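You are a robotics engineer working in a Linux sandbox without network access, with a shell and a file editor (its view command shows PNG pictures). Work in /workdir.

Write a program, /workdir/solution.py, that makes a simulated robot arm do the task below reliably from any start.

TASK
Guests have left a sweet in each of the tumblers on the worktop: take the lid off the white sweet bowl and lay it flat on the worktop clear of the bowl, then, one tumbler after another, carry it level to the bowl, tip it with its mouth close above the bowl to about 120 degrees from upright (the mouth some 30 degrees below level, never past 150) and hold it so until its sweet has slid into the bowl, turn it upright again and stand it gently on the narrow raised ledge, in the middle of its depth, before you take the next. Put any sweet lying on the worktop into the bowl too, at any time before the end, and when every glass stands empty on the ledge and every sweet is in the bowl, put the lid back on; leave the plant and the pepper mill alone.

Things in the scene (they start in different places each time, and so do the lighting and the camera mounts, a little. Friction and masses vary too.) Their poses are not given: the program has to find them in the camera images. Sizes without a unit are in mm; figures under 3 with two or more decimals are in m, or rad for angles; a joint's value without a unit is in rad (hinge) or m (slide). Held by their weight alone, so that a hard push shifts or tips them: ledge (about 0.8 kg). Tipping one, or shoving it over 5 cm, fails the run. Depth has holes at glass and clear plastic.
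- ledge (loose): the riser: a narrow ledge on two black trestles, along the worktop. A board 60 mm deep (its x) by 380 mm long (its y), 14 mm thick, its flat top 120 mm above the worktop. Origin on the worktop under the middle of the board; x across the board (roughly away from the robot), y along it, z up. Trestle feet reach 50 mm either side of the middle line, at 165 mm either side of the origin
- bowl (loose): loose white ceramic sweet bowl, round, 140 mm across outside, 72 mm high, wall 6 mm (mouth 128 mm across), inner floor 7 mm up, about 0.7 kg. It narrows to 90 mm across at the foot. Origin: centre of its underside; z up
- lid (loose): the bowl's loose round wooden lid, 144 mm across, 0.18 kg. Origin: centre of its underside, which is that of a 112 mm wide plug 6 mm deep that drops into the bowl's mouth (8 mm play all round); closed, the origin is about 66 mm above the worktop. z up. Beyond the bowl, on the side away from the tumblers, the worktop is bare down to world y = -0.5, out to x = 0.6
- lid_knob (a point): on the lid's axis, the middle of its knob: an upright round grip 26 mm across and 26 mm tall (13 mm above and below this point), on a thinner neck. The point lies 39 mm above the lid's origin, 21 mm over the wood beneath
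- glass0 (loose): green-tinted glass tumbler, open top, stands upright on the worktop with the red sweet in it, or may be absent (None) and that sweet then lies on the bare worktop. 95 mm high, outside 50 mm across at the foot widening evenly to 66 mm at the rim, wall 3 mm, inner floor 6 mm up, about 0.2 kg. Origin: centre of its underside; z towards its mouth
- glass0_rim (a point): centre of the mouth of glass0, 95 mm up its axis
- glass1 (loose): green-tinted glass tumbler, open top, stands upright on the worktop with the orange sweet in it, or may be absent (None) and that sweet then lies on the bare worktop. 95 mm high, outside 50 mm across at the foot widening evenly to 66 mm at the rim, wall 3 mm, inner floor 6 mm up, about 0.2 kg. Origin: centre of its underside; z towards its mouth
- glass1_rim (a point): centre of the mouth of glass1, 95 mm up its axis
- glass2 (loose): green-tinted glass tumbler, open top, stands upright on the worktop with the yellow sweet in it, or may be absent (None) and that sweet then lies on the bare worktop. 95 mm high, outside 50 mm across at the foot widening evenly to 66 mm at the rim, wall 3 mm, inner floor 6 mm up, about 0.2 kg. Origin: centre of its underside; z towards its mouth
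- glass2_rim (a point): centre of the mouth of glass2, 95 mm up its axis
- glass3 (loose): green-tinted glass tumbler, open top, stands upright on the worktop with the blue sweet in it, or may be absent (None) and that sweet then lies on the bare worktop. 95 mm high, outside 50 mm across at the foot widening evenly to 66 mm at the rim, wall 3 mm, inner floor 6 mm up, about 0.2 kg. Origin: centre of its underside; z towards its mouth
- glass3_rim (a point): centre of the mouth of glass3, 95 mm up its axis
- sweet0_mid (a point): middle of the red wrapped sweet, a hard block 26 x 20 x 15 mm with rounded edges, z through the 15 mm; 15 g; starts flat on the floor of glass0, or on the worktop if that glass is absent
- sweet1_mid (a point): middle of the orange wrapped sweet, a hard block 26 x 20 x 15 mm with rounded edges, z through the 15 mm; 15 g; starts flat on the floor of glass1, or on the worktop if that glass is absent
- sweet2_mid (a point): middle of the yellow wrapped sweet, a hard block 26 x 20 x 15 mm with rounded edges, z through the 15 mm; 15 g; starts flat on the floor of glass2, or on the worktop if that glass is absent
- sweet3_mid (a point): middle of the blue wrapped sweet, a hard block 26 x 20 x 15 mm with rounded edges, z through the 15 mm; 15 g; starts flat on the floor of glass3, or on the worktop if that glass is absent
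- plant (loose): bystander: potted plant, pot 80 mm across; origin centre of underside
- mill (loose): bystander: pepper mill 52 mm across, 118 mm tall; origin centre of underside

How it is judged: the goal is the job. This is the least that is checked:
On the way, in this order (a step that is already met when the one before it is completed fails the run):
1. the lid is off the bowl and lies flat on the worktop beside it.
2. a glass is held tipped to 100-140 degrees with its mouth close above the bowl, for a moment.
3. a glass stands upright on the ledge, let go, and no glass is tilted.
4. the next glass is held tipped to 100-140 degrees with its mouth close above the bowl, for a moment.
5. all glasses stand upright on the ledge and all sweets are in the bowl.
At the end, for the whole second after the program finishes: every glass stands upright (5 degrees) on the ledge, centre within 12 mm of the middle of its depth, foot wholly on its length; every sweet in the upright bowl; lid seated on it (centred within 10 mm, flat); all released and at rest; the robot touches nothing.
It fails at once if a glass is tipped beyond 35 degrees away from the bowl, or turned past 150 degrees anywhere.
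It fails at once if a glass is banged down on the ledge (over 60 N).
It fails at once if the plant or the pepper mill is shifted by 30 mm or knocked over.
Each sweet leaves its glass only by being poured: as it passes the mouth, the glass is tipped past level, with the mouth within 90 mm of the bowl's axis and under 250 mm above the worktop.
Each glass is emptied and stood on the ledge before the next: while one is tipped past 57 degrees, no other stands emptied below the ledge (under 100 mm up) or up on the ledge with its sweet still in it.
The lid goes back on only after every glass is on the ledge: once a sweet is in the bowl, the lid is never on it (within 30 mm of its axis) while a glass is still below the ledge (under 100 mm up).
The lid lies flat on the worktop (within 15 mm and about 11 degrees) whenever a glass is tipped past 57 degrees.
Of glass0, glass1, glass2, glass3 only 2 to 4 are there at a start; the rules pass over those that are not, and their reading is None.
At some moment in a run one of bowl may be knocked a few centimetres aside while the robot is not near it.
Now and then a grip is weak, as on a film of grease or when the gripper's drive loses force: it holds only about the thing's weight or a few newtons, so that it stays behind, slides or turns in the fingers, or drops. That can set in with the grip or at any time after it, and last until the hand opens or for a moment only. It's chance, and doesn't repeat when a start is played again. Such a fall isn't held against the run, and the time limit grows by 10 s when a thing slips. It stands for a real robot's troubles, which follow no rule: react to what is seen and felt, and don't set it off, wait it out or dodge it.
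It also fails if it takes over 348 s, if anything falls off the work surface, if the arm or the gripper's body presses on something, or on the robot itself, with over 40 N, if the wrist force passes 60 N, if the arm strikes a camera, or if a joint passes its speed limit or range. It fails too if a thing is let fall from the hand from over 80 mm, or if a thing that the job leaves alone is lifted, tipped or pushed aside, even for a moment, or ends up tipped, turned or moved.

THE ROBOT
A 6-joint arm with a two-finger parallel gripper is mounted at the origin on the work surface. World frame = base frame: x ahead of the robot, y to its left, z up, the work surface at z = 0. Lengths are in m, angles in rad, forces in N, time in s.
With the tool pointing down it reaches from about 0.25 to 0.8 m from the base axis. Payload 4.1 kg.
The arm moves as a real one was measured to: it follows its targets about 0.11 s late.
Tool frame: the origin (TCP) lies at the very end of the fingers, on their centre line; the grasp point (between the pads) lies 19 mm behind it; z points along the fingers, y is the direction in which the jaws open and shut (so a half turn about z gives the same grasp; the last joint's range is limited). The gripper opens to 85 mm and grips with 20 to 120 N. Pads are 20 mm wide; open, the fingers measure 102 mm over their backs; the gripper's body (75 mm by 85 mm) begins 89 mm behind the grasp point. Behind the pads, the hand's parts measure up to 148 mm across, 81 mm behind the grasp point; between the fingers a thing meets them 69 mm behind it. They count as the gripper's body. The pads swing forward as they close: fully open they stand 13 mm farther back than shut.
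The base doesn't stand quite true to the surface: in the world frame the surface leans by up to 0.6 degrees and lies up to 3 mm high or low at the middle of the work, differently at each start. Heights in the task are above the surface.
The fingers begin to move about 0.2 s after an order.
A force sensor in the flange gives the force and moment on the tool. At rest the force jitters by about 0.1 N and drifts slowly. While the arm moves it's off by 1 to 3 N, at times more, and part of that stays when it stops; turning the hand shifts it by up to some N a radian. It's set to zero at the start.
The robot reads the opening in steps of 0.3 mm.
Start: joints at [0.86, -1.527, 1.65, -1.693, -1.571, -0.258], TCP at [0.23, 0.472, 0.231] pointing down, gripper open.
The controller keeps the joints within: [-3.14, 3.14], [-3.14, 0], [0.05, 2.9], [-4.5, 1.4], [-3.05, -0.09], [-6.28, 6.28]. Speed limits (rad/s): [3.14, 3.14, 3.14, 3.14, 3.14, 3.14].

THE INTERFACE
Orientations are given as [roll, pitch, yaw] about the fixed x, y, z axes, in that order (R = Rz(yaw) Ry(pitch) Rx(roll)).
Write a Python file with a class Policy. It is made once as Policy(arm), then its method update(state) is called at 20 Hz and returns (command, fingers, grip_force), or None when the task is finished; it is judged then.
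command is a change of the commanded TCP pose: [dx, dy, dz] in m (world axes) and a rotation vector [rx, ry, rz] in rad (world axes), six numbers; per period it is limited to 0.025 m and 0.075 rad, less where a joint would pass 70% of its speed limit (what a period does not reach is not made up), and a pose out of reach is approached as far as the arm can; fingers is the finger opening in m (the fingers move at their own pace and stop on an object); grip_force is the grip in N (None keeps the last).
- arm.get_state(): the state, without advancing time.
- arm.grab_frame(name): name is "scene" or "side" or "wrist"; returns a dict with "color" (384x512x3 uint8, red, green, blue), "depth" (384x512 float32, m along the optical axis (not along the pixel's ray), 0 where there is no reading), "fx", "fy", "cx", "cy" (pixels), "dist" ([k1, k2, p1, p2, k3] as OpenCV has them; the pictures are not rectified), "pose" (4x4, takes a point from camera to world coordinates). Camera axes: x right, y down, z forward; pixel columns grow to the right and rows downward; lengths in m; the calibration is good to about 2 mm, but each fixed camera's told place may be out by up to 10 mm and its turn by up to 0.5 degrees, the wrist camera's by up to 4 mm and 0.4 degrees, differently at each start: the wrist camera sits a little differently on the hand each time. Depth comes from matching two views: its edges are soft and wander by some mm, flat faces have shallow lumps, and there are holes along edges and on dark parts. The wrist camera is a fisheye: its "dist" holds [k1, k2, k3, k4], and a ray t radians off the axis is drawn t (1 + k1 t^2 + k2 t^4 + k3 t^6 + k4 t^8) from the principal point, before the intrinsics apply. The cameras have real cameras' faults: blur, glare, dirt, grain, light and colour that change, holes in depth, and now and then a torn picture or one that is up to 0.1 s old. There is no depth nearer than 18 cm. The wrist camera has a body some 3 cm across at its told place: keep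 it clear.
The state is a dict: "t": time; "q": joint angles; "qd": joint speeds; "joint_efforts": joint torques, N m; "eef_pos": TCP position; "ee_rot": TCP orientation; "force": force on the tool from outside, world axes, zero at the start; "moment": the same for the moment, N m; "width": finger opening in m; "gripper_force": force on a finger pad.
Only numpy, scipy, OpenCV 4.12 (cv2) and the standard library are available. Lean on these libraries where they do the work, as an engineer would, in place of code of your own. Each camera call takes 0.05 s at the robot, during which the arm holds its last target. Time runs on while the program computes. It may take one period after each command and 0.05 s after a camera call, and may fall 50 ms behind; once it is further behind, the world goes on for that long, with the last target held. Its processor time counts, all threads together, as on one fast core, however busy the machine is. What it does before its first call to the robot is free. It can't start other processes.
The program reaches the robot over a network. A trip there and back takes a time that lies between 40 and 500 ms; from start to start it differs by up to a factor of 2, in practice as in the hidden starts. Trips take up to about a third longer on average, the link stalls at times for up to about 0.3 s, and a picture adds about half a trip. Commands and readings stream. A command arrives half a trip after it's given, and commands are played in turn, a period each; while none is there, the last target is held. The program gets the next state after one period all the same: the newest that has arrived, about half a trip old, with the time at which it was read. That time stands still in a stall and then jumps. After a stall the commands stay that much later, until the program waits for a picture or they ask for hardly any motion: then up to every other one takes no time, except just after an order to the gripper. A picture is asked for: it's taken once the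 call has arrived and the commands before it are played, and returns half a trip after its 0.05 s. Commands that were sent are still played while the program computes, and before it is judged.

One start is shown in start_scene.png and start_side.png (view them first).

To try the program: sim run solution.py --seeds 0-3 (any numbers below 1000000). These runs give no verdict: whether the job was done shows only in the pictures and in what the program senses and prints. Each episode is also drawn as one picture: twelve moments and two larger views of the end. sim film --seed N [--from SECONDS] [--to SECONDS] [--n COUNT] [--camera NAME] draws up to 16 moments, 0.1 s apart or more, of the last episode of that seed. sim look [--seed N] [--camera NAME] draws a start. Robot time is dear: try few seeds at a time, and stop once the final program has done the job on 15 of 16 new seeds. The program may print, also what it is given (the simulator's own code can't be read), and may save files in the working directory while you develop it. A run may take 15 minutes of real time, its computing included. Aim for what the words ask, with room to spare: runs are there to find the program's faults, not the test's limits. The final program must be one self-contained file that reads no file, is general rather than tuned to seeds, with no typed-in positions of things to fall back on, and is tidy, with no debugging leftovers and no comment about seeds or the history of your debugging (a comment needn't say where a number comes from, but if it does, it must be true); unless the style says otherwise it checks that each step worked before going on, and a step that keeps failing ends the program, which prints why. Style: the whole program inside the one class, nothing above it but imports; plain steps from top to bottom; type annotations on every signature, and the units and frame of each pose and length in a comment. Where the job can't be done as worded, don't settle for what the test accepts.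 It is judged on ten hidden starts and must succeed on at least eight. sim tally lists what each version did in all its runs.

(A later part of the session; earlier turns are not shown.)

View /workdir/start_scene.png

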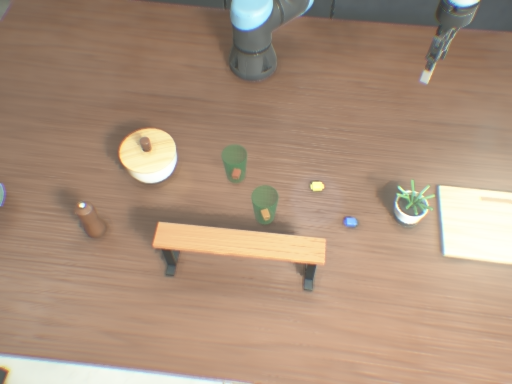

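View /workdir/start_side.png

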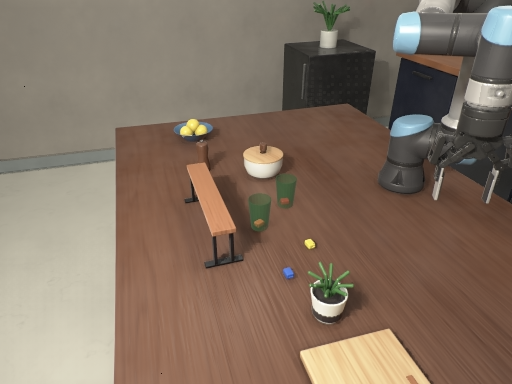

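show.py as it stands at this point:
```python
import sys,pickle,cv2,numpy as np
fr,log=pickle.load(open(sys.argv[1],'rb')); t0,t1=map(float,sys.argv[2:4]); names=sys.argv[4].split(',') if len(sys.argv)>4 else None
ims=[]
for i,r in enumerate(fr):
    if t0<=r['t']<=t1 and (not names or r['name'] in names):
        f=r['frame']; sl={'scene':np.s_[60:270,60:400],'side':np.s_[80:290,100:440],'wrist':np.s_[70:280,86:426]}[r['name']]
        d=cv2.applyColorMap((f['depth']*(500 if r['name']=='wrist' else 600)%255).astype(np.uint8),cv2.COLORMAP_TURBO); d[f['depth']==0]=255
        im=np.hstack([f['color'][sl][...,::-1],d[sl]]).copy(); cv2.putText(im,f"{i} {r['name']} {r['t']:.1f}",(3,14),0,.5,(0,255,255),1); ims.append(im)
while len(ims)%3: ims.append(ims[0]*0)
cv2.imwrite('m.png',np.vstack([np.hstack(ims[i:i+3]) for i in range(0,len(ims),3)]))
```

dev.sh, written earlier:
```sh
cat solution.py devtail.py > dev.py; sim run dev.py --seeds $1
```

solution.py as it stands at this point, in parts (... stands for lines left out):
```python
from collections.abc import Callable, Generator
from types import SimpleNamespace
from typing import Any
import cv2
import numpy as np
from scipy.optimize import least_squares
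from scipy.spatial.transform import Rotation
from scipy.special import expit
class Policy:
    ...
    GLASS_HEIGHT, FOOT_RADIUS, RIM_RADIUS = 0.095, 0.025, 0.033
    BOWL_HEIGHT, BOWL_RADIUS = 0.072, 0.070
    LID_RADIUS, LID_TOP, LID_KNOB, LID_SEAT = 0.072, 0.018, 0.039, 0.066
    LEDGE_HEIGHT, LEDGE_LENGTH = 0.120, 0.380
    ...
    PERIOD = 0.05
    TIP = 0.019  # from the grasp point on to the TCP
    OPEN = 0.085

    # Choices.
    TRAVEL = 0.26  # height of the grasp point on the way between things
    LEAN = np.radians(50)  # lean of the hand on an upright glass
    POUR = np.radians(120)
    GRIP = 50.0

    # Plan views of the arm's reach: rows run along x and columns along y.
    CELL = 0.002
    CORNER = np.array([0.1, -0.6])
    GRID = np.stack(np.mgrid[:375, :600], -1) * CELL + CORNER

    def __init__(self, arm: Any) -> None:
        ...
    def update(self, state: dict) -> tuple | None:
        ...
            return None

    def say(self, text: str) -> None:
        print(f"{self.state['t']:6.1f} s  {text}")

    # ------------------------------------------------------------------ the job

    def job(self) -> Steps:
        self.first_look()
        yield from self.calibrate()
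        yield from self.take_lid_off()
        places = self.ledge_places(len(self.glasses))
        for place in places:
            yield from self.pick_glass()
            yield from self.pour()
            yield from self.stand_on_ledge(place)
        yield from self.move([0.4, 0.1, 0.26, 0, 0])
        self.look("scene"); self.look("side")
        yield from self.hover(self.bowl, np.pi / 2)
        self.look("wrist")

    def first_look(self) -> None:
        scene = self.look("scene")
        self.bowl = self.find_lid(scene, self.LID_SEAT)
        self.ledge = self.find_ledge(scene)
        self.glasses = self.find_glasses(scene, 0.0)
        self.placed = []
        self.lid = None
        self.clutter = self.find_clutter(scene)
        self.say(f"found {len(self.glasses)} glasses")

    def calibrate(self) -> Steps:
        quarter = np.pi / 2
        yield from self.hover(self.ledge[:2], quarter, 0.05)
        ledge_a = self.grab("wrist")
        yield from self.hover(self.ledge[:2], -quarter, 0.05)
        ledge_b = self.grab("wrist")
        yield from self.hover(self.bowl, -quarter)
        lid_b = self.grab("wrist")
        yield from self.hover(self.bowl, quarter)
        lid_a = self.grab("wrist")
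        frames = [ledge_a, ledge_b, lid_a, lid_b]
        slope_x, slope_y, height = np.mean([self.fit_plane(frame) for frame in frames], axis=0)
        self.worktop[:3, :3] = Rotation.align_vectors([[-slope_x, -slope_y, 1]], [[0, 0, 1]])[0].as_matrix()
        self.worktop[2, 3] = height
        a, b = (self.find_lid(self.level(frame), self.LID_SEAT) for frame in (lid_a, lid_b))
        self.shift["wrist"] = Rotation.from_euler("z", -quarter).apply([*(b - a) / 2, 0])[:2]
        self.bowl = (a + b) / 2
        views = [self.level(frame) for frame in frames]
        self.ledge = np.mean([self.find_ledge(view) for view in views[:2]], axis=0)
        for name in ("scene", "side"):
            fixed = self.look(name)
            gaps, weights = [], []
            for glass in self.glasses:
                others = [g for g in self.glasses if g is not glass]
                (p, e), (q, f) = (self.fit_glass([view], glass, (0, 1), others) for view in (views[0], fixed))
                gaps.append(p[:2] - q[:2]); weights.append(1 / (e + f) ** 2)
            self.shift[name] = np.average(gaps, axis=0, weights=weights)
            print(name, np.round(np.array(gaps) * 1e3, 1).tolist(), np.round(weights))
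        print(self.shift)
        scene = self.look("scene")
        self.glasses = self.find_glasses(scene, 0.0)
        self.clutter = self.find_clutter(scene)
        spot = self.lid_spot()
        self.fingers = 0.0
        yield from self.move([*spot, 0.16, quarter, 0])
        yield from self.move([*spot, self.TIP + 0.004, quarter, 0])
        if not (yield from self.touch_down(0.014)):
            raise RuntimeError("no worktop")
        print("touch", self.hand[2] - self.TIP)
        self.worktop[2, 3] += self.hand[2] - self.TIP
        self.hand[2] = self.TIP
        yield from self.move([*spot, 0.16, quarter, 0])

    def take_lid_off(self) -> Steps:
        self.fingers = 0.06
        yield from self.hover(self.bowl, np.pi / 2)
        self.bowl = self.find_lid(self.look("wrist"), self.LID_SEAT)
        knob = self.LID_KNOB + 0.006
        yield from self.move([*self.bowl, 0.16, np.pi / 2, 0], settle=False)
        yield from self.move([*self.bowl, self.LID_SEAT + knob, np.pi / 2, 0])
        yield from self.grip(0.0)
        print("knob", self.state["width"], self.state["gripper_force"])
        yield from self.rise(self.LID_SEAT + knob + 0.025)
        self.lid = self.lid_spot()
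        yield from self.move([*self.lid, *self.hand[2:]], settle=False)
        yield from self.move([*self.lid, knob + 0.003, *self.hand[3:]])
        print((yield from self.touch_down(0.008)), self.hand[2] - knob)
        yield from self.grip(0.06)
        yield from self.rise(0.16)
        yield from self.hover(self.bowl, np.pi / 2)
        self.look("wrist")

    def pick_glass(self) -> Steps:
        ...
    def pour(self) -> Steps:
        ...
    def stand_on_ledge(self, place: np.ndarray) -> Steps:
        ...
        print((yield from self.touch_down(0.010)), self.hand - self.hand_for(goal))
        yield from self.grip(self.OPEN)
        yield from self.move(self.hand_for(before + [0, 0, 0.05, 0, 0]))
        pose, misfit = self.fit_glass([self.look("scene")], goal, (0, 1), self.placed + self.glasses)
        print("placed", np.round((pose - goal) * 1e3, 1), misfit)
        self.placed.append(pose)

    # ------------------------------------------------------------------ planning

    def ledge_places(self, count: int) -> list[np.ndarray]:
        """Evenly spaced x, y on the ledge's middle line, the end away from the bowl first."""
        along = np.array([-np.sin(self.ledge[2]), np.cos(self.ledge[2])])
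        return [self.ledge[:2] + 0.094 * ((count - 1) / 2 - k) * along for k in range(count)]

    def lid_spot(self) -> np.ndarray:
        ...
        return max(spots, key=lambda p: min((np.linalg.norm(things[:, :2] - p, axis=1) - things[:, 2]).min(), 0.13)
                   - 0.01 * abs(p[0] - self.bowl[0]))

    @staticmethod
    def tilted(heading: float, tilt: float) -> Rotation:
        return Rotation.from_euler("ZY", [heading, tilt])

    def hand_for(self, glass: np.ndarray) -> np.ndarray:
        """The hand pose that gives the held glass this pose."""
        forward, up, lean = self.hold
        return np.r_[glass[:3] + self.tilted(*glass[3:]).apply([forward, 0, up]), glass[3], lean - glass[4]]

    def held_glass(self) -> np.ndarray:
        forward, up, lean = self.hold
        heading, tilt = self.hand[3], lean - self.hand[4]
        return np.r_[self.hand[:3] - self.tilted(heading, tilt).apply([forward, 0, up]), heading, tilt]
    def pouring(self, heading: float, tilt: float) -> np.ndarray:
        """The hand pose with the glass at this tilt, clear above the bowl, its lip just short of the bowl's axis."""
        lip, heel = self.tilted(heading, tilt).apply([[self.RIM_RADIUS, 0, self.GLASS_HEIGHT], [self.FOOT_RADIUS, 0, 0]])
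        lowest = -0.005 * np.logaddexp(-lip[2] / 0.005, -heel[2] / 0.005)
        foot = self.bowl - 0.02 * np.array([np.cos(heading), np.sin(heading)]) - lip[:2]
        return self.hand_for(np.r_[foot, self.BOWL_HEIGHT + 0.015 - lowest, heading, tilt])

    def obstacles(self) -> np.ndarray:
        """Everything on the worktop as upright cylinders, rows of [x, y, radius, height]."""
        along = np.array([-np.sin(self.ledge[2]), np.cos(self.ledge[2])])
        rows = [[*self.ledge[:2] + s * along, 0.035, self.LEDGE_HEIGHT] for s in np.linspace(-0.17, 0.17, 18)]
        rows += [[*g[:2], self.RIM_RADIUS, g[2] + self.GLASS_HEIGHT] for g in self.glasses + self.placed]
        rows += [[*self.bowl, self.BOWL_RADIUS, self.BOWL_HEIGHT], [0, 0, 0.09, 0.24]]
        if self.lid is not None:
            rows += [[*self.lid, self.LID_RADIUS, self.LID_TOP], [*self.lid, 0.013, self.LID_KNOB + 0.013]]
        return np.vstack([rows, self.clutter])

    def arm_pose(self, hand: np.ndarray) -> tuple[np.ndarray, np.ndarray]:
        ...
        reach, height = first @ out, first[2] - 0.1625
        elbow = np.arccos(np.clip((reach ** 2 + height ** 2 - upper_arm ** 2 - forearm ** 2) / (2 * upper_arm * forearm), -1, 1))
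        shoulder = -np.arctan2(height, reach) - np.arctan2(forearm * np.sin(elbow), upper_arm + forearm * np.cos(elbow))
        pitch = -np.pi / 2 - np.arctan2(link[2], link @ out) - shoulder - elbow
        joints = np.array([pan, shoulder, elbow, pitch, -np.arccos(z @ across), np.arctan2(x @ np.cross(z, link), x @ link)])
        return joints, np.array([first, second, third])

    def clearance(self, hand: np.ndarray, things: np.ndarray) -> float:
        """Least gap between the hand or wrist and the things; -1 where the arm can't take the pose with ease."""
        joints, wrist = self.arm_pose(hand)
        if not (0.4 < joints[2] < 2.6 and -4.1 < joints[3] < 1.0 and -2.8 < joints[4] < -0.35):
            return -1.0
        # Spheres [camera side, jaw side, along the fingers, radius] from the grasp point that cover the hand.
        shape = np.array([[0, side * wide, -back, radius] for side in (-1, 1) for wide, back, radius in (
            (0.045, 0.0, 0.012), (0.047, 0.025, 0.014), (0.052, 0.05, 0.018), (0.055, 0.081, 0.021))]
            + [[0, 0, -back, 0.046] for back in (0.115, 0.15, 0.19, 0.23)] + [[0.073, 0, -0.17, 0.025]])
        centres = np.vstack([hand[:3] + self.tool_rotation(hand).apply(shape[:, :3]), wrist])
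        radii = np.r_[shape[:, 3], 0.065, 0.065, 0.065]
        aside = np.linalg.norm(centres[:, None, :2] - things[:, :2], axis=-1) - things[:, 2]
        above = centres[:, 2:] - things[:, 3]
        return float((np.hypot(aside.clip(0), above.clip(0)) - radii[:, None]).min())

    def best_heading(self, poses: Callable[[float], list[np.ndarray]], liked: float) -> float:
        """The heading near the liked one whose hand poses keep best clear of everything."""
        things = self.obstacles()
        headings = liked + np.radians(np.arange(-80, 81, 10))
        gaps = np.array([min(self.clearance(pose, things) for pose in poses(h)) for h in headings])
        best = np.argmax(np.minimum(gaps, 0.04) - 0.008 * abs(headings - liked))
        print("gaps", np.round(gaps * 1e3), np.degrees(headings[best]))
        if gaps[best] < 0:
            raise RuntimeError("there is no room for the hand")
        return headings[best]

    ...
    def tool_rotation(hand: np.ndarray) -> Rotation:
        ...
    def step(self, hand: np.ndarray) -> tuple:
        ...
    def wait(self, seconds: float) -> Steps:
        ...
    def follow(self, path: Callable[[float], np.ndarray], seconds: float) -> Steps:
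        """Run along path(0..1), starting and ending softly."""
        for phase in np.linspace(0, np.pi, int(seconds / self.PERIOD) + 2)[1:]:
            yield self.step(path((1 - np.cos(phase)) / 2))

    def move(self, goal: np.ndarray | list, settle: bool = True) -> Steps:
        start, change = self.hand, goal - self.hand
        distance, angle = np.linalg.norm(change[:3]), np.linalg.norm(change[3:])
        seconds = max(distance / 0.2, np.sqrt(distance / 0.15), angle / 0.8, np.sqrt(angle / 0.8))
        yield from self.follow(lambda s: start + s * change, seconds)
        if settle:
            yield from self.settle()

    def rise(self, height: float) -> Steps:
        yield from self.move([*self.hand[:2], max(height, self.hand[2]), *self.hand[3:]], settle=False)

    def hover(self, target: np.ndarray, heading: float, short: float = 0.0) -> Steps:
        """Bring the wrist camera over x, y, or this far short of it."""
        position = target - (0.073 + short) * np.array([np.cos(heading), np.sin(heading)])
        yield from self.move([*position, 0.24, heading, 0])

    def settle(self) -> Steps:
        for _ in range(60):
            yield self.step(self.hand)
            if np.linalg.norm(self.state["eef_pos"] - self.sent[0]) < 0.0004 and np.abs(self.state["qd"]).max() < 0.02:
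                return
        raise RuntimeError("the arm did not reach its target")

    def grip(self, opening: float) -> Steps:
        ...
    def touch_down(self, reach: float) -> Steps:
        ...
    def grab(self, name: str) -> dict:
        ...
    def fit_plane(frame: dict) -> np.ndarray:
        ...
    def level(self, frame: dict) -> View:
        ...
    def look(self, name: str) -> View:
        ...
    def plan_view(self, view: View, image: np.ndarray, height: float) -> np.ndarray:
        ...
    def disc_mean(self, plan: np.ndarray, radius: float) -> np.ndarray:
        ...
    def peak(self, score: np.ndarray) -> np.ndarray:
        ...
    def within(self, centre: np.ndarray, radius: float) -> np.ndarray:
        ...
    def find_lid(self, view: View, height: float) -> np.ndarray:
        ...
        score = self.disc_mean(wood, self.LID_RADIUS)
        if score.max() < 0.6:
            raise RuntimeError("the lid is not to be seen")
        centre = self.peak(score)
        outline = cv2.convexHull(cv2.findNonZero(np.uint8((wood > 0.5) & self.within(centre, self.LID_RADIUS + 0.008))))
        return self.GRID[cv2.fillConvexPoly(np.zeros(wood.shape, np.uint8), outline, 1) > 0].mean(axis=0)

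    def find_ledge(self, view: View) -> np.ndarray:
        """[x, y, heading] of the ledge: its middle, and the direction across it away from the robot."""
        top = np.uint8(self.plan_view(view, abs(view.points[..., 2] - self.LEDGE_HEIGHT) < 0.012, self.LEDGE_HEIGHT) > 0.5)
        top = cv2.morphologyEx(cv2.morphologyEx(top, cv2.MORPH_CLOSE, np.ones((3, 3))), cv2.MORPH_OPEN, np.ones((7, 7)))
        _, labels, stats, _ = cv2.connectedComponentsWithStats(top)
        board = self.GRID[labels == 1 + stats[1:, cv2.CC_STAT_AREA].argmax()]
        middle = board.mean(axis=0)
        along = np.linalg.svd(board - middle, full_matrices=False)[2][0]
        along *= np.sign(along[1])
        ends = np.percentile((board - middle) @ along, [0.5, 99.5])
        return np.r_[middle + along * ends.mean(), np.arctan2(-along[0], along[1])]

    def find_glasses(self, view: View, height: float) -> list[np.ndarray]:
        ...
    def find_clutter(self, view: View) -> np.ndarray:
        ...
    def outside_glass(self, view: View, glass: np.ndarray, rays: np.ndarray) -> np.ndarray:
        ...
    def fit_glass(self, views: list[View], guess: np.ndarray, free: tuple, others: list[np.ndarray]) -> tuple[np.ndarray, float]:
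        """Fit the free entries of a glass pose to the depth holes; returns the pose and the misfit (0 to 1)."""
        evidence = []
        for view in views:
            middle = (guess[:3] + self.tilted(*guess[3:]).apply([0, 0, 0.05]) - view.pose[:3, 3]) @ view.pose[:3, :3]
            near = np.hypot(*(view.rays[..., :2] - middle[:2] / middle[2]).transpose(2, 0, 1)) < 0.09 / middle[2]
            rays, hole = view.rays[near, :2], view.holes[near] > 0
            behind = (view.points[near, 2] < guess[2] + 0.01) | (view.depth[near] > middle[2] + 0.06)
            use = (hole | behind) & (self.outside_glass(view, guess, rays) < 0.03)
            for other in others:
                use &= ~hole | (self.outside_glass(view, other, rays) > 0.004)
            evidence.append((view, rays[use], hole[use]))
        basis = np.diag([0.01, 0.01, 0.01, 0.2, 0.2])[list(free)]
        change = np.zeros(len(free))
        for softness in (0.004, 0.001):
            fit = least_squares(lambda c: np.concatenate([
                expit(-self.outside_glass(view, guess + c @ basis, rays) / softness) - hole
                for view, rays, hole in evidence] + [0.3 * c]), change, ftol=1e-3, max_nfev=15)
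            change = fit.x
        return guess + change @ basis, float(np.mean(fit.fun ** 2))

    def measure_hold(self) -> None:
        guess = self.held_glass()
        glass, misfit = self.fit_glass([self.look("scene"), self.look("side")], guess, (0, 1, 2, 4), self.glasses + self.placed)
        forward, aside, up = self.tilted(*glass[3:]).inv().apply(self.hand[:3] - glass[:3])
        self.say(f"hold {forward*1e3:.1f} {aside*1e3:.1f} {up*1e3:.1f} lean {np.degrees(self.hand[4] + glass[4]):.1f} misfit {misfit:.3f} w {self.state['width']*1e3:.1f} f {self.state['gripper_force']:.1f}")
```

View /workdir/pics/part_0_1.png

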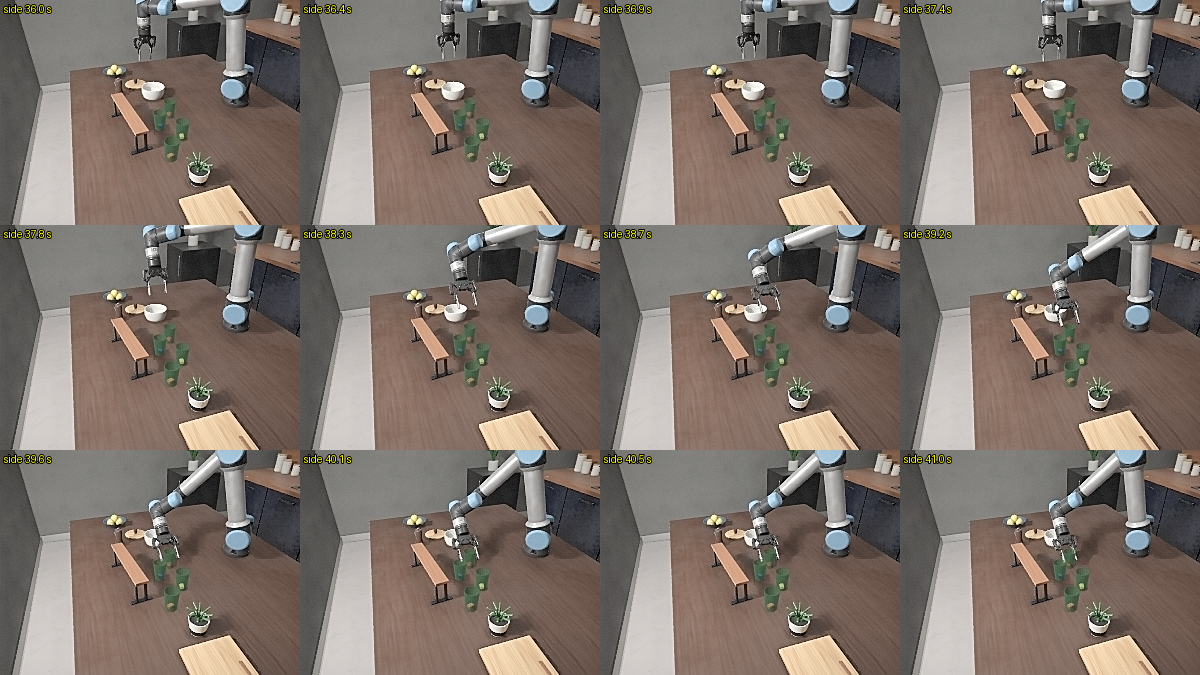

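```bash
cd /workdir; python3 - <<'E'
s=open('solution.py').read()
def rep(a,b,new):
    global s
    i=s.index(a); j=s.index(b,i); s=s[:i]+new+s[j:]
rep('    def job(','    def first_look(','''    def job(self) -> Steps:
        self.first_look()
        yield from self.calibrate()
        yield from self.move_lid(False)
        places = self.ledge_places(len(self.glasses))
        for place in places:
            yield from self.pick_glass()
            yield from self.pour()
            yield from self.stand_on_ledge(place)
        yield from self.gather_sweets()
        yield from self.move_lid(True)

''')
s=s.replace("        self.lid = None\n","        self.lid = None\n        self.hold = None\n")
s=s.replace("        yield from self.move([*spot, 0.16, quarter, 0])\n        yield from self.move([*spot, self.TIP + 0.004, quarter, 0])","        yield from self.travel([*spot, self.TIP + 0.003, -quarter, 0], 0.16)")
s=s.replace("        yield from self.move([*spot, 0.16, quarter, 0])\n","")
s=s.replace('''        yield from self.hover(self.bowl, -quarter)
        lid_b = self.grab("wrist")
        yield from self.hover(self.bowl, quarter)
        lid_a = self.grab("wrist")
''','''        yield from self.hover(self.bowl, -quarter)
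        lid_b = self.grab("wrist")
        yield from self.hover(self.bowl, quarter)
        lid_a = self.grab("wrist")
''').replace("self.TIP + 0.003, -quarter","self.TIP + 0.003, quarter")
rep('    def take_lid_off(','    # ------------------------------------------------------------------ planning','''    def move_lid(self, onto_bowl: bool) -> Steps:
        self.fingers = 0.06
        start, base = (self.lid, 0.0) if onto_bowl else (self.bowl, self.LID_SEAT)
        heading = -np.pi / 2 if onto_bowl else np.pi / 2
        knob = self.LID_KNOB + 0.006
        yield from self.hover(start, heading, height=base + 0.11)
        start = self.find_lid(self.look("wrist"), base)
        yield from self.move([*start, base + 0.10, heading, 0], settle=False)
        yield from self.move([*start, base + knob, heading, 0])
        yield from self.grip(0.0)
        print("knob", self.state["width"], self.state["gripper_force"])
        yield from self.rise(self.LID_SEAT + knob + 0.022)
        if onto_bowl:
            self.bowl = self.find_bowl([self.look("scene"), self.look("side")])
        goal, base = (self.bowl, self.LID_SEAT) if onto_bowl else (self.lid_spot(), 0.0)
        yield from self.move([*goal, *self.hand[2:]], settle=False)
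        yield from self.move([*goal, base + knob + (0.009 if onto_bowl else 0.003), heading, 0])
        print((yield from self.touch_down(0.014)), self.hand[2] - knob - base, self.state["width"])
        yield from self.grip(0.06)
        self.lid = goal
        yield from self.rise(base + 0.10)
        yield from self.hover(goal, heading, height=base + 0.11)
        print("lid", (self.find_lid(self.look("wrist"), base) - goal) * 1e3)

    def pick_glass(self) -> Steps:
        hold = np.array([0.004, 0.047, self.LEAN])
        self.fingers = self.OPEN
        self.bowl = self.find_bowl([self.look("scene")])
        options = []
        for glass in self.glasses:
            things = self.obstacles(without=glass)
            for heading in np.radians(np.arange(-130, 111, 10)):
                gap = self.clearance(self.hand_for([*glass[:3], heading, 0], hold), things)
                options.append((min(gap, 0.035) - 0.004 * abs(heading - self.POUR_HEADING) - 0.01 * glass[1], gap, heading, glass))
        _, gap, heading, glass = max(options, key=lambda option: option[0])
        print("pick", np.round(glass, 3), round(gap, 3), np.degrees(heading))
        glass[3] = heading
        grasp = self.hand_for(glass, hold)
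        yield from self.travel(grasp, 0.15)
        self.glasses = [g for g in self.glasses if g is not glass]
        self.hold = hold
        yield from self.grip(0.0)
        yield from self.move(grasp + [0, 0, 0.015, 0, 0])
        self.measure_hold(); self.look("wrist")

    def pour(self) -> Steps:
        heading = self.best_heading(lambda h: [self.pouring(h, t) for t in np.radians([0, 60, 100, 132])], self.POUR_HEADING)
        yield from self.travel(self.pouring(heading, 0))
        self.measure_hold(); self.look("wrist")
        yield from self.move(self.pouring(heading, 0))
        yield from self.follow(lambda s: self.pouring(heading, s * self.POUR), 3.2)
        yield from self.settle()
        yield from self.wait(0.5)
        self.measure_hold(); self.look("wrist")
        yield from self.follow(lambda s: self.pouring(heading, (1 - s) * self.POUR), 2.6)
        yield from self.settle()
        self.measure_hold(); self.look("wrist")

    def stand_on_ledge(self, place: np.ndarray) -> Steps:
        heading = self.ledge[2]
        goal = np.r_[place, self.LEDGE_HEIGHT, heading, 0]
        before = goal + [-0.09 * np.cos(heading), -0.09 * np.sin(heading), 0.025, 0, 0]
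        yield from self.travel(self.hand_for(before), settle=False)
        yield from self.move(self.hand_for(goal + [0, 0, 0.025, 0, 0]))
        self.measure_hold(); self.look("wrist")
        yield from self.move(self.hand_for(goal + [0, 0, 0.004, 0, 0]))
        print((yield from self.touch_down(0.010)), np.round((self.hand - self.hand_for(goal))[2] * 1e3, 1))
        yield from self.grip(self.OPEN)
        self.hold = None
        yield from self.move(self.hand + [-0.07 * np.cos(heading), -0.07 * np.sin(heading), 0.07, 0, 0])
        pose, misfit = self.fit_glass([self.look("scene")], goal, (0, 1), self.placed + self.glasses)
        print("placed", np.round((pose - goal) * 1e3, 1), misfit)
        self.placed.append(pose)

    def gather_sweets(self) -> Steps:
        heading = -np.pi / 2
        across = np.array([np.cos(self.ledge[2]), np.sin(self.ledge[2])])
        self.fingers = 0.05
        yield from self.hover(self.ledge[:2] - 0.2 * across + [0, 0.2], heading)
        sweets = self.find_sweets(self.look("wrist"))
        print("sweets", np.round(sweets, 3))
        self.look("scene")
        for sweet in sweets:
            yield from self.hover(sweet[:2], heading, height=0.1)
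            sweet = min(self.find_sweets(self.look("wrist")), key=lambda s: np.linalg.norm(s[:2] - sweet[:2]))
            turn = heading + (sweet[2] - heading + np.pi / 2) % np.pi - np.pi / 2
            yield from self.travel([*sweet[:2], self.TIP + 0.003, turn, 0], 0.06)
            yield from self.grip(0.0)
            print("sweet", np.round(sweet, 3), self.state["width"])
            yield from self.travel([*self.bowl, 0.12, heading, 0], 0.12)
            self.bowl = self.find_bowl([self.look("scene"), self.look("side")])
            yield from self.move([*self.bowl, 0.065, heading, 0])
            print(self.state["width"])
            yield from self.grip(0.05)
            yield from self.rise(0.12)
        yield from self.hover(self.bowl, heading, height=0.14)
        self.bowl = self.find_bowl([self.look("wrist")])
        print("bowl", self.bowl, self.find_bowl([self.look("scene")]), self.find_bowl([self.look("side")]))

''')
s=s.replace("    GRIP = 50.0\n","    POUR_HEADING = np.radians(-105)\n    GRIP = 70.0\n")
s=s.replace('''    def hand_for(self, glass: np.ndarray) -> np.ndarray:
        """The hand pose that gives the held glass this pose."""
        forward, up, lean = self.hold
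''','''    def hand_for(self, glass: np.ndarray, hold: np.ndarray | None = None) -> np.ndarray:
        """The hand pose that gives the held glass this pose."""
        forward, up, lean = self.hold if hold is None else hold
''')
s=s.replace("def obstacles(self) ->","def obstacles(self, without: np.ndarray | None = None) ->").replace("for g in self.glasses + self.placed]\n        rows +=","for g in self.glasses + self.placed if g is not without]\n        rows +=")
s=s.replace('''        radii = np.r_[shape[:, 3], 0.065, 0.065, 0.065]
''','''        radii = np.r_[shape[:, 3], 0.065, 0.065, 0.065]
        if carrying and self.hold is not None:
            centres = np.vstack([centres, hand[:3] - [0, 0, self.hold[1] - 0.026]])
            radii = np.r_[radii, 0.033]
''').replace("things: np.ndarray) -> float:","things: np.ndarray, carrying: bool = False) -> float:")
s=s.replace("np.arange(-80, 81, 10)","np.arange(-30, 31, 10)")
s=s.replace('''        for phase in np.linspace(0, np.pi, int(seconds''','''        joints = np.unwrap([self.arm_pose(path(s))[0] for s in np.linspace(0, 1, 13)], axis=0)
        seconds = max(seconds, 12 * abs(np.diff(joints, axis=0)).max())
        for phase in np.linspace(0, np.pi, int(seconds''')
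rep('    def hover(','    def settle(','''    def travel(self, goal: np.ndarray | list, lowest: float = 0.0, settle: bool = True) -> Steps:
        """Go up, across and down to the goal, crossing at the lowest height that is well clear of everything."""
        things = self.obstacles()
        line = np.linspace(self.hand, goal, 4 + int(np.linalg.norm((goal - self.hand) * [30, 30, 0, 4, 4])))
        level = [lowest, goal[2], min(self.hand[2], goal[2] + 0.1)]
        for height in np.arange(max(level), 0.42, 0.015):
            if all(self.clearance(np.r_[pose[:2], height, pose[3:]], things, True) > 0.014 for pose in line):
                break
        else:
            raise RuntimeError("there is no clear way for the arm")
        yield from self.rise(height)
        yield from self.move([*goal[:2], height, *goal[3:]], settle=False)
        yield from self.move(goal, settle)

    def hover(self, target: np.ndarray, heading: float, short: float = 0.0, height: float = 0.24) -> Steps:
        """Bring the wrist camera over x, y, or this far short of it."""
        position = target - (0.073 + short) * np.array([np.cos(heading), np.sin(heading)])
        yield from self.travel([*position, height, heading, 0])

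''')
s=s.replace("        yield from self.follow(lambda s: start + s * change, seconds)\n","        if seconds > 0.02:\n            yield from self.follow(lambda s: start + s * change, seconds)\n")
s=s.replace('''    def find_ledge(''','''    def find_bowl(self, views: list[View]) -> np.ndarray:
        """x, y of the open bowl, by fitting its wall to the points around its last known place."""
        points, eyes = [], []
        for view in views:
            cloud = view.points.reshape(-1, 3)
            cloud = cloud[(cloud[:, 2] > 0.03) & (cloud[:, 2] < 0.075)]
            points.append(cloud[np.hypot(*(cloud[:, :2] - self.bowl).T) < 0.16])
            eyes.append(np.tile(view.pose[:2, 3], (len(points[-1]), 1)))
        points, eyes = np.vstack(points), np.vstack(eyes)
        wall = np.interp(points[:, 2], [0.024, 0.04, self.BOWL_HEIGHT], [0.061, 0.065, 0.067])

        def off_wall(centre: np.ndarray) -> np.ndarray:
            outward = points[:, :2] - centre
            outer_face = ((eyes - points[:, :2]) * outward).sum(axis=1) > 0
            return np.hypot(*outward.T) - wall - np.where(outer_face, 0.003, -0.003)

        guesses = self.bowl + np.mgrid[-6:7, -6:7].reshape(2, -1).T * 0.012
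        guess = max(guesses, key=lambda centre: (abs(off_wall(centre)) < 0.007).sum())
        fit = least_squares(off_wall, guess, loss="cauchy", f_scale=0.003)
        print("  bowl", np.round((fit.x - self.bowl) * 1e3, 1), (abs(fit.fun) < 0.004).sum(), len(points))
        return fit.x

    def find_sweets(self, view: View) -> list[np.ndarray]:
        """[x, y, heading of the long side] of each sweet-sized bump on the bare worktop."""
        heights = view.points[..., 2]
        seen = self.plan_view(view, np.isfinite(heights), 0.012)
        plan = self.plan_view(view, np.nan_to_num(heights), 0.012)
        plan = self.disc_mean(plan, 0.004) / (self.disc_mean(seen, 0.004) + 0.05)
        _, labels, stats, _ = cv2.connectedComponentsWithStats(np.uint8(plan > 0.0075))
        sweets = []
        for label in np.flatnonzero((stats[:, cv2.CC_STAT_AREA] > 50) & (stats[:, cv2.CC_STAT_AREA] < 300)):
            patch, top = self.GRID[labels == label], plan[labels == label].max()
            middle = patch.mean(axis=0)
            long_side = np.linalg.svd(patch - middle, full_matrices=False)[2][0]
            if 0.011 < top < 0.03 and np.linalg.norm(patch - middle, axis=1).max() < 0.028 and np.hypot(*(middle - view.pose[:2, 3])) < 0.36:
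                sweets.append(np.r_[middle, np.arctan2(long_side[1], long_side[0])])
                print("  bump", np.round(middle, 3), len(patch), round(top, 4))
        return sweets

    def find_ledge(''')
s=s.replace("view.points[near, 2] < guess[2] + 0.01","view.points[near, 2] < max(0.01, guess[2] - 0.08)")
s=s.replace('''        glass, misfit = self.fit_glass([self.look("scene"), self.look("side")], guess, (0, 1, 2, 4), self.glasses + self.placed)
''','''        views = [self.look("scene"), self.look("side")]
        self.bowl = self.find_bowl(views)
        glass, misfit = self.fit_glass(views, guess, (0, 1, 2, 4), self.glasses + self.placed)
''')
open('solution.py','w').write(s)
E
mkdir -p old; mv d/run* old/; sh dev.sh 1-3
```

```text
seed 1: ran (70.47 s, 0.33 s of it while the program computed)
  peaks (forces smoothed over 0.04 s; joint_speed as a share of its limit): {'wrist_N': 9.13, 'joint_speed': 0.44}
  printed:
       0.0 s  found 4 glasses
    scene [[-3.3, 4.8], [-2.3, 4.5], [-2.2, 5.4], [1.6, 2.4]] [213. 176. 106.  54.]
    side [[-1.3, 0.9], [-0.5, 0.9], [-1.4, 0.2], [2.2, -2.1]] [129. 181.  59.  54.]
    {'scene': array([-0.00228226,  0.00458655]), 'side': array([-0.00051789,  0.00040957]), 'wrist': array([ 0.00115148, -0.00222539])}
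    touch -0.0005240246418870727
    knob 0.021588 69.66535449028015
    True 3.16721555295163e-05 0.021588
    lid [0.33029652 0.01298637]
      bowl [ 0.3 -1.1] 877 1248
    pick [0.447 0.222 0.    0.    0.   ] 0.043 -50.0
      bowl [-28.6 -36.2] 1185 1927
      45.4 s  hold 3.8 1.6 48.5 lean 49.8 misfit 0.006 w 57.1 f 74.1
    gaps [-45. -28. -22. -27. -27. -12.   9.] -75.00000000000001
      bowl [-1.2 -0.6] 998 1600
      50.2 s  hold 4.8 1.8 49.6 lean 49.3 misfit 0.030 w 57.1 f 74.0
      bowl [1. 1.] 866 1412
      56.1 s  hold 3.3 -3.5 44.8 lean 43.1 misfit 0.009 w 56.8 f 73.5
      bowl [-1.8  0.9] 1006 1605
      61.3 s  hold 4.7 0.7 46.3 lean 46.4 misfit 0.025 w 56.8 f 74.0
      69.0 s  stopped: the arm did not reach its target
    d/run_22518359.pkl
seed 2: ran (70.09 s, 0.11 s of it while the program computed)
  peaks (forces smoothed over 0.04 s; joint_speed as a share of its limit): {'wrist_N': 12.77, 'joint_speed': 0.45}
  printed:
       0.0 s  found 2 glasses
    scene [[9.8, 1.2], [11.6, -0.1]] [2285. 3914.]
    side [[-6.1, -5.0], [-5.2, -5.6]] [2325. 3683.]
    {'scene': array([0.01096208, 0.00038106]), 'side': array([-0.00554762, -0.00536307]), 'wrist': array([0.00286007, 0.00078219])}
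    touch -0.0031818315818502065
    knob 0.021588 69.63652700185776
    True -7.236739481364385e-05 0.021588
    lid [0.36607686 0.13612743]
      bowl [ 0.8 -2.3] 759 1090
    pick [0.436 0.23  0.    0.    0.   ] 0.058 -110.0
      bowl [ 39.2 -24. ] 1211 1972
      47.7 s  hold -4.8 -0.5 44.4 lean 58.1 misfit 0.006 w 53.2 f 78.3
    gaps [-25. -46. -43. -24.  -6.  14.  27.] -75.00000000000001
      bowl [-1.1  1.2] 761 1673
      52.4 s  hold -5.8 0.4 43.5 lean 60.5 misfit 0.025 w 53.2 f 78.2
      bowl [ 2.  -0.7] 751 1528
      57.7 s  hold -2.1 -0.8 36.0 lean 59.5 misfit 0.009 w 53.2 f 77.1
      bowl [-2.2  1.5] 801 1608
      61.8 s  hold -5.2 -1.0 42.1 lean 59.6 misfit 0.007 w 53.2 f 77.2
      68.6 s  stopped: the arm did not reach its target
    d/run_22518202.pkl
seed 3: ran (48.05 s, 0.2 s of it while the program computed)
  peaks (forces smoothed over 0.04 s; joint_speed as a share of its limit): {'wrist_N': 13.43, 'joint_speed': 0.44}
  printed:
       0.0 s  found 3 glasses
    scene [[6.4, 1.3], [7.9, 1.1], [7.8, 0.1]] [2938. 3426. 4897.]
    side [[4.2, -4.3], [4.3, -4.9], [3.9, -5.1]] [2747. 3667. 1159.]
    {'scene': array([0.00746979, 0.00070878]), 'side': array([ 0.00422458, -0.00471339]), 'wrist': array([-0.00116132,  0.00053646])}
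    touch -0.0014925671696031373
    knob 0.021588 69.50211435556412
    True -2.2556173082013964e-05 0.021588
    lid [0.81628459 0.53440803]
      bowl [ 1.2 -0.3] 813 1083
    pick [0.438 0.022 0.    0.    0.   ] 0.06 -110.0
      bowl [-40.9  -4. ] 838 1291
      45.9 s  hold 1.8 -0.6 49.3 lean 47.8 misfit 0.006 w 56.5 f 73.8
    gaps [-38. -46. -44. -26. -37. -41. -29.] -105.00000000000001
      45.9 s  stopped: there is no room for the hand
    d/run_22514138.pkl
seed 1 drawn, picture: /workdir/pics/film_11_1.png
seed 2 drawn, picture: /workdir/pics/film_11_2.png
seed 3 drawn, picture: /workdir/pics/film_11_3.png
3 run
```

```bash
cd /workdir; cat > lg.py <<'E'
import sys,pickle,numpy as np
np.set_printoptions(precision=3,suppress=True,linewidth=220)
fr,log=pickle.load(open(sys.argv[1],'rb')); t0,t1,n=map(float,sys.argv[2:5])
for l in log[::int(n)]:
    if t0<l['t']<t1: print(f"{l['t']:.2f}",l['hand'],l['eef_pos'],np.round(l['q'],2),np.round(l['force'],1),round(l['width']*1e3,1),round(l['gripper_force'],1),l['fingers'])
E
python3 lg.py d/run_22518202.pkl 45.3 48 2;python3 lg.py d/run_22518202.pkl 62 70 6; python3 show.py d/run_22518202.pkl 44 70
```

View /workdir/m.png

```text
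45.39 [ 0.435  0.226  0.078 -1.92   0.873] [0.43  0.212 0.166] [ 0.5  -1.07  1.34 -1.11 -2.1   2.62] [-2.7  1.9  0.2] 85.1 0.0 0.085
45.49 [ 0.435  0.226  0.061 -1.92   0.873] [0.43  0.212 0.143] [ 0.5  -1.05  1.37 -1.16 -2.1   2.63] [-3.   0.8 -0.6] 85.1 0.0 0.085
45.58 [ 0.435  0.226  0.051 -1.92   0.873] [0.43  0.212 0.121] [ 0.5  -1.03  1.41 -1.21 -2.1   2.63] [-3.2  0.8 -0.6] 85.1 0.0 0.085
45.69 [ 0.435  0.226  0.047 -1.92   0.873] [0.43  0.212 0.094] [ 0.5  -1.01  1.44 -1.27 -2.1   2.63] [-3.1  0.2 -0.8] 85.1 0.0 0.085
45.80 [ 0.435  0.226  0.047 -1.92   0.873] [0.43  0.212 0.07 ] [ 0.5  -0.99  1.47 -1.32 -2.1   2.63] [-3.9  2.3 -0.3] 85.1 0.0 0.085
45.89 [ 0.435  0.226  0.047 -1.92   0.873] [0.43  0.212 0.053] [ 0.5  -0.97  1.48 -1.36 -2.1   2.63] [-3.3  0.7 -1.2] 85.1 0.0 0.085
46.00 [ 0.435  0.226  0.047 -1.92   0.873] [0.43  0.212 0.04 ] [ 0.5  -0.95  1.5  -1.39 -2.1   2.63] [-2.4  0.6 -0.8] 85.1 0.0 0.085
46.09 [ 0.435  0.226  0.047 -1.92   0.873] [0.43  0.212 0.034] [ 0.5  -0.94  1.5  -1.4  -2.1   2.63] [-2.5  1.4 -0.7] 85.1 0.0 0.085
46.19 [ 0.435  0.226  0.047 -1.92   0.873] [0.43  0.212 0.033] [ 0.5  -0.94  1.5  -1.4  -2.1   2.63] [-2.8  1.7 -0.2] 85.1 0.0 0.085
46.29 [ 0.435  0.226  0.047 -1.92   0.873] [0.43  0.212 0.033] [ 0.5  -0.94  1.5  -1.4  -2.1   2.63] [-2.6  1.6 -0.2] 85.1 0.0 0.0
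46.39 [ 0.435  0.226  0.047 -1.92   0.873] [0.43  0.212 0.033] [ 0.5  -0.94  1.5  -1.4  -2.1   2.63] [-2.5  1.5  0.1] 85.1 0.0 0.0
46.49 [ 0.435  0.226  0.047 -1.92   0.873] [0.43  0.212 0.033] [ 0.5  -0.94  1.5  -1.4  -2.1   2.63] [-2.6  1.7  0.2] 85.1 0.0 0.0
46.60 [ 0.435  0.226  0.047 -1.92   0.873] [0.43  0.212 0.033] [ 0.5  -0.94  1.5  -1.4  -2.1   2.63] [-2.6  1.6 -0.4] 82.5 0.0 0.0
46.70 [ 0.435  0.226  0.047 -1.92   0.873] [0.43  0.212 0.033] [ 0.5  -0.94  1.5  -1.4  -2.1   2.63] [-2.4  1.6 -0.4] 67.8 0.0 0.0
46.79 [ 0.435  0.226  0.047 -1.92   0.873] [0.43  0.212 0.033] [ 0.5  -0.94  1.5  -1.4  -2.1   2.63] [-3.5  1.1  6.9] 56.3 72.5 0.0
46.89 [ 0.435  0.226  0.047 -1.92   0.873] [0.43  0.212 0.033] [ 0.5  -0.94  1.5  -1.4  -2.1   2.63] [-2.8  1.7  8.9] 56.3 72.8 0.0
46.99 [ 0.435  0.226  0.047 -1.92   0.873] [0.43  0.212 0.033] [ 0.5  -0.94  1.5  -1.4  -2.1   2.63] [-2.8  1.7  8.8] 56.3 72.8 0.0
47.10 [ 0.435  0.226  0.048 -1.92   0.873] [0.43  0.212 0.033] [ 0.5  -0.94  1.5  -1.4  -2.1   2.63] [-2.9  1.7  8.7] 56.3 72.8 0.0
47.20 [ 0.435  0.226  0.053 -1.92   0.873] [0.43  0.212 0.033] [ 0.5  -0.94  1.5  -1.4  -2.1   2.63] [-2.8  1.6  8.9] 56.3 72.8 0.0
47.30 [ 0.435  0.226  0.059 -1.92   0.873] [0.43  0.212 0.033] [ 0.5  -0.94  1.5  -1.4  -2.1   2.63] [-2.5  0.9  4.8] 56.3 72.6 0.0
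47.39 [ 0.435  0.226  0.062 -1.92   0.873] [0.43  0.212 0.034] [ 0.5  -0.94  1.5  -1.4  -2.1   2.63] [ 2.1  0.5 -3.7] 53.2 78.3 0.0
47.49 [ 0.435  0.226  0.062 -1.92   0.873] [0.43  0.212 0.039] [ 0.5  -0.95  1.5  -1.39 -2.1   2.63] [-3.5  1.4 -3.1] 53.2 78.3 0.0
47.59 [ 0.435  0.226  0.062 -1.92   0.873] [0.43  0.212 0.045] [ 0.5  -0.96  1.49 -1.38 -2.1   2.63] [-2.8  1.2 -2.3] 53.2 78.3 0.0
47.70 [ 0.435  0.226  0.062 -1.92   0.873] [0.43  0.212 0.047] [ 0.5  -0.96  1.49 -1.37 -2.1   2.63] [-2.7  1.9 -2.6] 53.2 78.3 0.0
62.92 [ 0.499 -0.164  0.16  -1.309  0.873] [ 0.503 -0.179  0.119] [-0.2  -1.36  2.25 -2.95 -2.33  0.92] [-2.1  1.2 -3.5] 53.2 77.2 0.0
63.23 [ 0.499 -0.164  0.191 -1.309  0.873] [ 0.503 -0.179  0.15 ] [-0.2  -1.42  2.22 -2.85 -2.33  0.92] [-3.5  0.3 -2.6] 53.2 77.2 0.0
63.52 [ 0.505 -0.147  0.192 -1.233  0.873] [ 0.504 -0.179  0.175] [-0.2  -1.47  2.19 -2.77 -2.32  0.92] [-2.5 -0.3 -2.5] 53.2 77.2 0.0
63.83 [ 0.522 -0.089  0.192 -0.971  0.873] [ 0.512 -0.156  0.176] [-0.17 -1.49  2.22 -2.84 -2.29  0.83] [-3.3 -0.1 -2.9] 53.2 77.2 0.0
64.12 [ 0.546 -0.01   0.192 -0.614  0.873] [ 0.534 -0.094  0.176] [-0.1  -1.51  2.29 -3.01 -2.17  0.62] [-3.1 -1.7 -3. ] 53.2 77.2 0.0
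64.43 [ 0.568  0.061  0.192 -0.29   0.873] [ 0.563 -0.007  0.176] [-0.05 -1.53  2.34 -3.18 -1.95  0.35] [-3.1 -0.7 -1.2] 53.2 77.2 0.0
64.72 [ 0.58   0.1    0.192 -0.115  0.873] [0.585 0.063 0.176] [-0.03 -1.52  2.34 -3.25 -1.75  0.15] [-2.  -0.5 -3. ] 53.2 77.2 0.0
65.03 [ 0.594  0.101  0.192 -0.102  0.873] [0.595 0.099 0.176] [-0.03 -1.51  2.33 -3.26 -1.63  0.06] [-2.3 -0.9 -2.3] 53.2 77.2 0.0
65.33 [ 0.643  0.096  0.192 -0.102  0.873] [0.615 0.099 0.177] [-0.03 -1.47  2.29 -3.26 -1.62  0.05] [-4.1 -0.1 -2.9] 53.2 77.2 0.0
65.63 [ 0.671  0.094  0.192 -0.102  0.873] [0.664 0.094 0.176] [-0.04 -1.37  2.16 -3.24 -1.62  0.04] [-1.8 -0.2 -3.1] 53.2 77.2 0.0
65.92 [ 0.671  0.094  0.192 -0.102  0.873] [0.685 0.091 0.176] [-0.04 -1.33  2.11 -3.22 -1.61  0.04] [-2.1 -0.8 -3. ] 53.2 77.2 0.0
66.23 [ 0.671  0.094  0.192 -0.102  0.873] [0.685 0.091 0.176] [-0.04 -1.33  2.11 -3.22 -1.61  0.04] [-1.9 -0.5 -2.9] 53.2 77.2 0.0
66.53 [ 0.671  0.094  0.192 -0.102  0.873] [0.685 0.091 0.176] [-0.04 -1.33  2.11 -3.22 -1.61  0.04] [-2.2 -0.4 -2.7] 53.2 77.2 0.0
66.83 [ 0.671  0.094  0.192 -0.102  0.873] [0.685 0.091 0.176] [-0.04 -1.33  2.11 -3.22 -1.61  0.04] [-2.1 -0.4 -3. ] 53.2 77.2 0.0
67.13 [ 0.671  0.094  0.192 -0.102  0.873] [0.685 0.091 0.176] [-0.04 -1.33  2.11 -3.22 -1.61  0.04] [-1.9 -0.5 -3.1] 53.2 77.2 0.0
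67.42 [ 0.671  0.094  0.192 -0.102  0.873] [0.685 0.091 0.176] [-0.04 -1.33  2.11 -3.22 -1.61  0.04] [-1.9 -0.3 -2.9] 53.2 77.2 0.0
67.72 [ 0.671  0.094  0.192 -0.102  0.873] [0.685 0.091 0.176] [-0.04 -1.33  2.11 -3.22 -1.61  0.04] [-1.9 -0.5 -3. ] 53.2 77.2 0.0
68.03 [ 0.671  0.094  0.192 -0.102  0.873] [0.685 0.091 0.176] [-0.04 -1.33  2.11 -3.22 -1.61  0.04] [-2.3 -0.4 -3.1] 53.2 77.2 0.0
68.33 [ 0.671  0.094  0.192 -0.102  0.873] [0.685 0.091 0.176] [-0.04 -1.33  2.11 -3.22 -1.61  0.04] [-2.3 -0.7 -2.9] 53.2 77.2 0.0
68.62 [ 0.671  0.094  0.192 -0.102  0.873] [0.685 0.091 0.176] [-0.04 -1.33  2.11 -3.22 -1.61  0.04] [-1.8 -0.4 -2.9] 53.2 77.2 0.0
```

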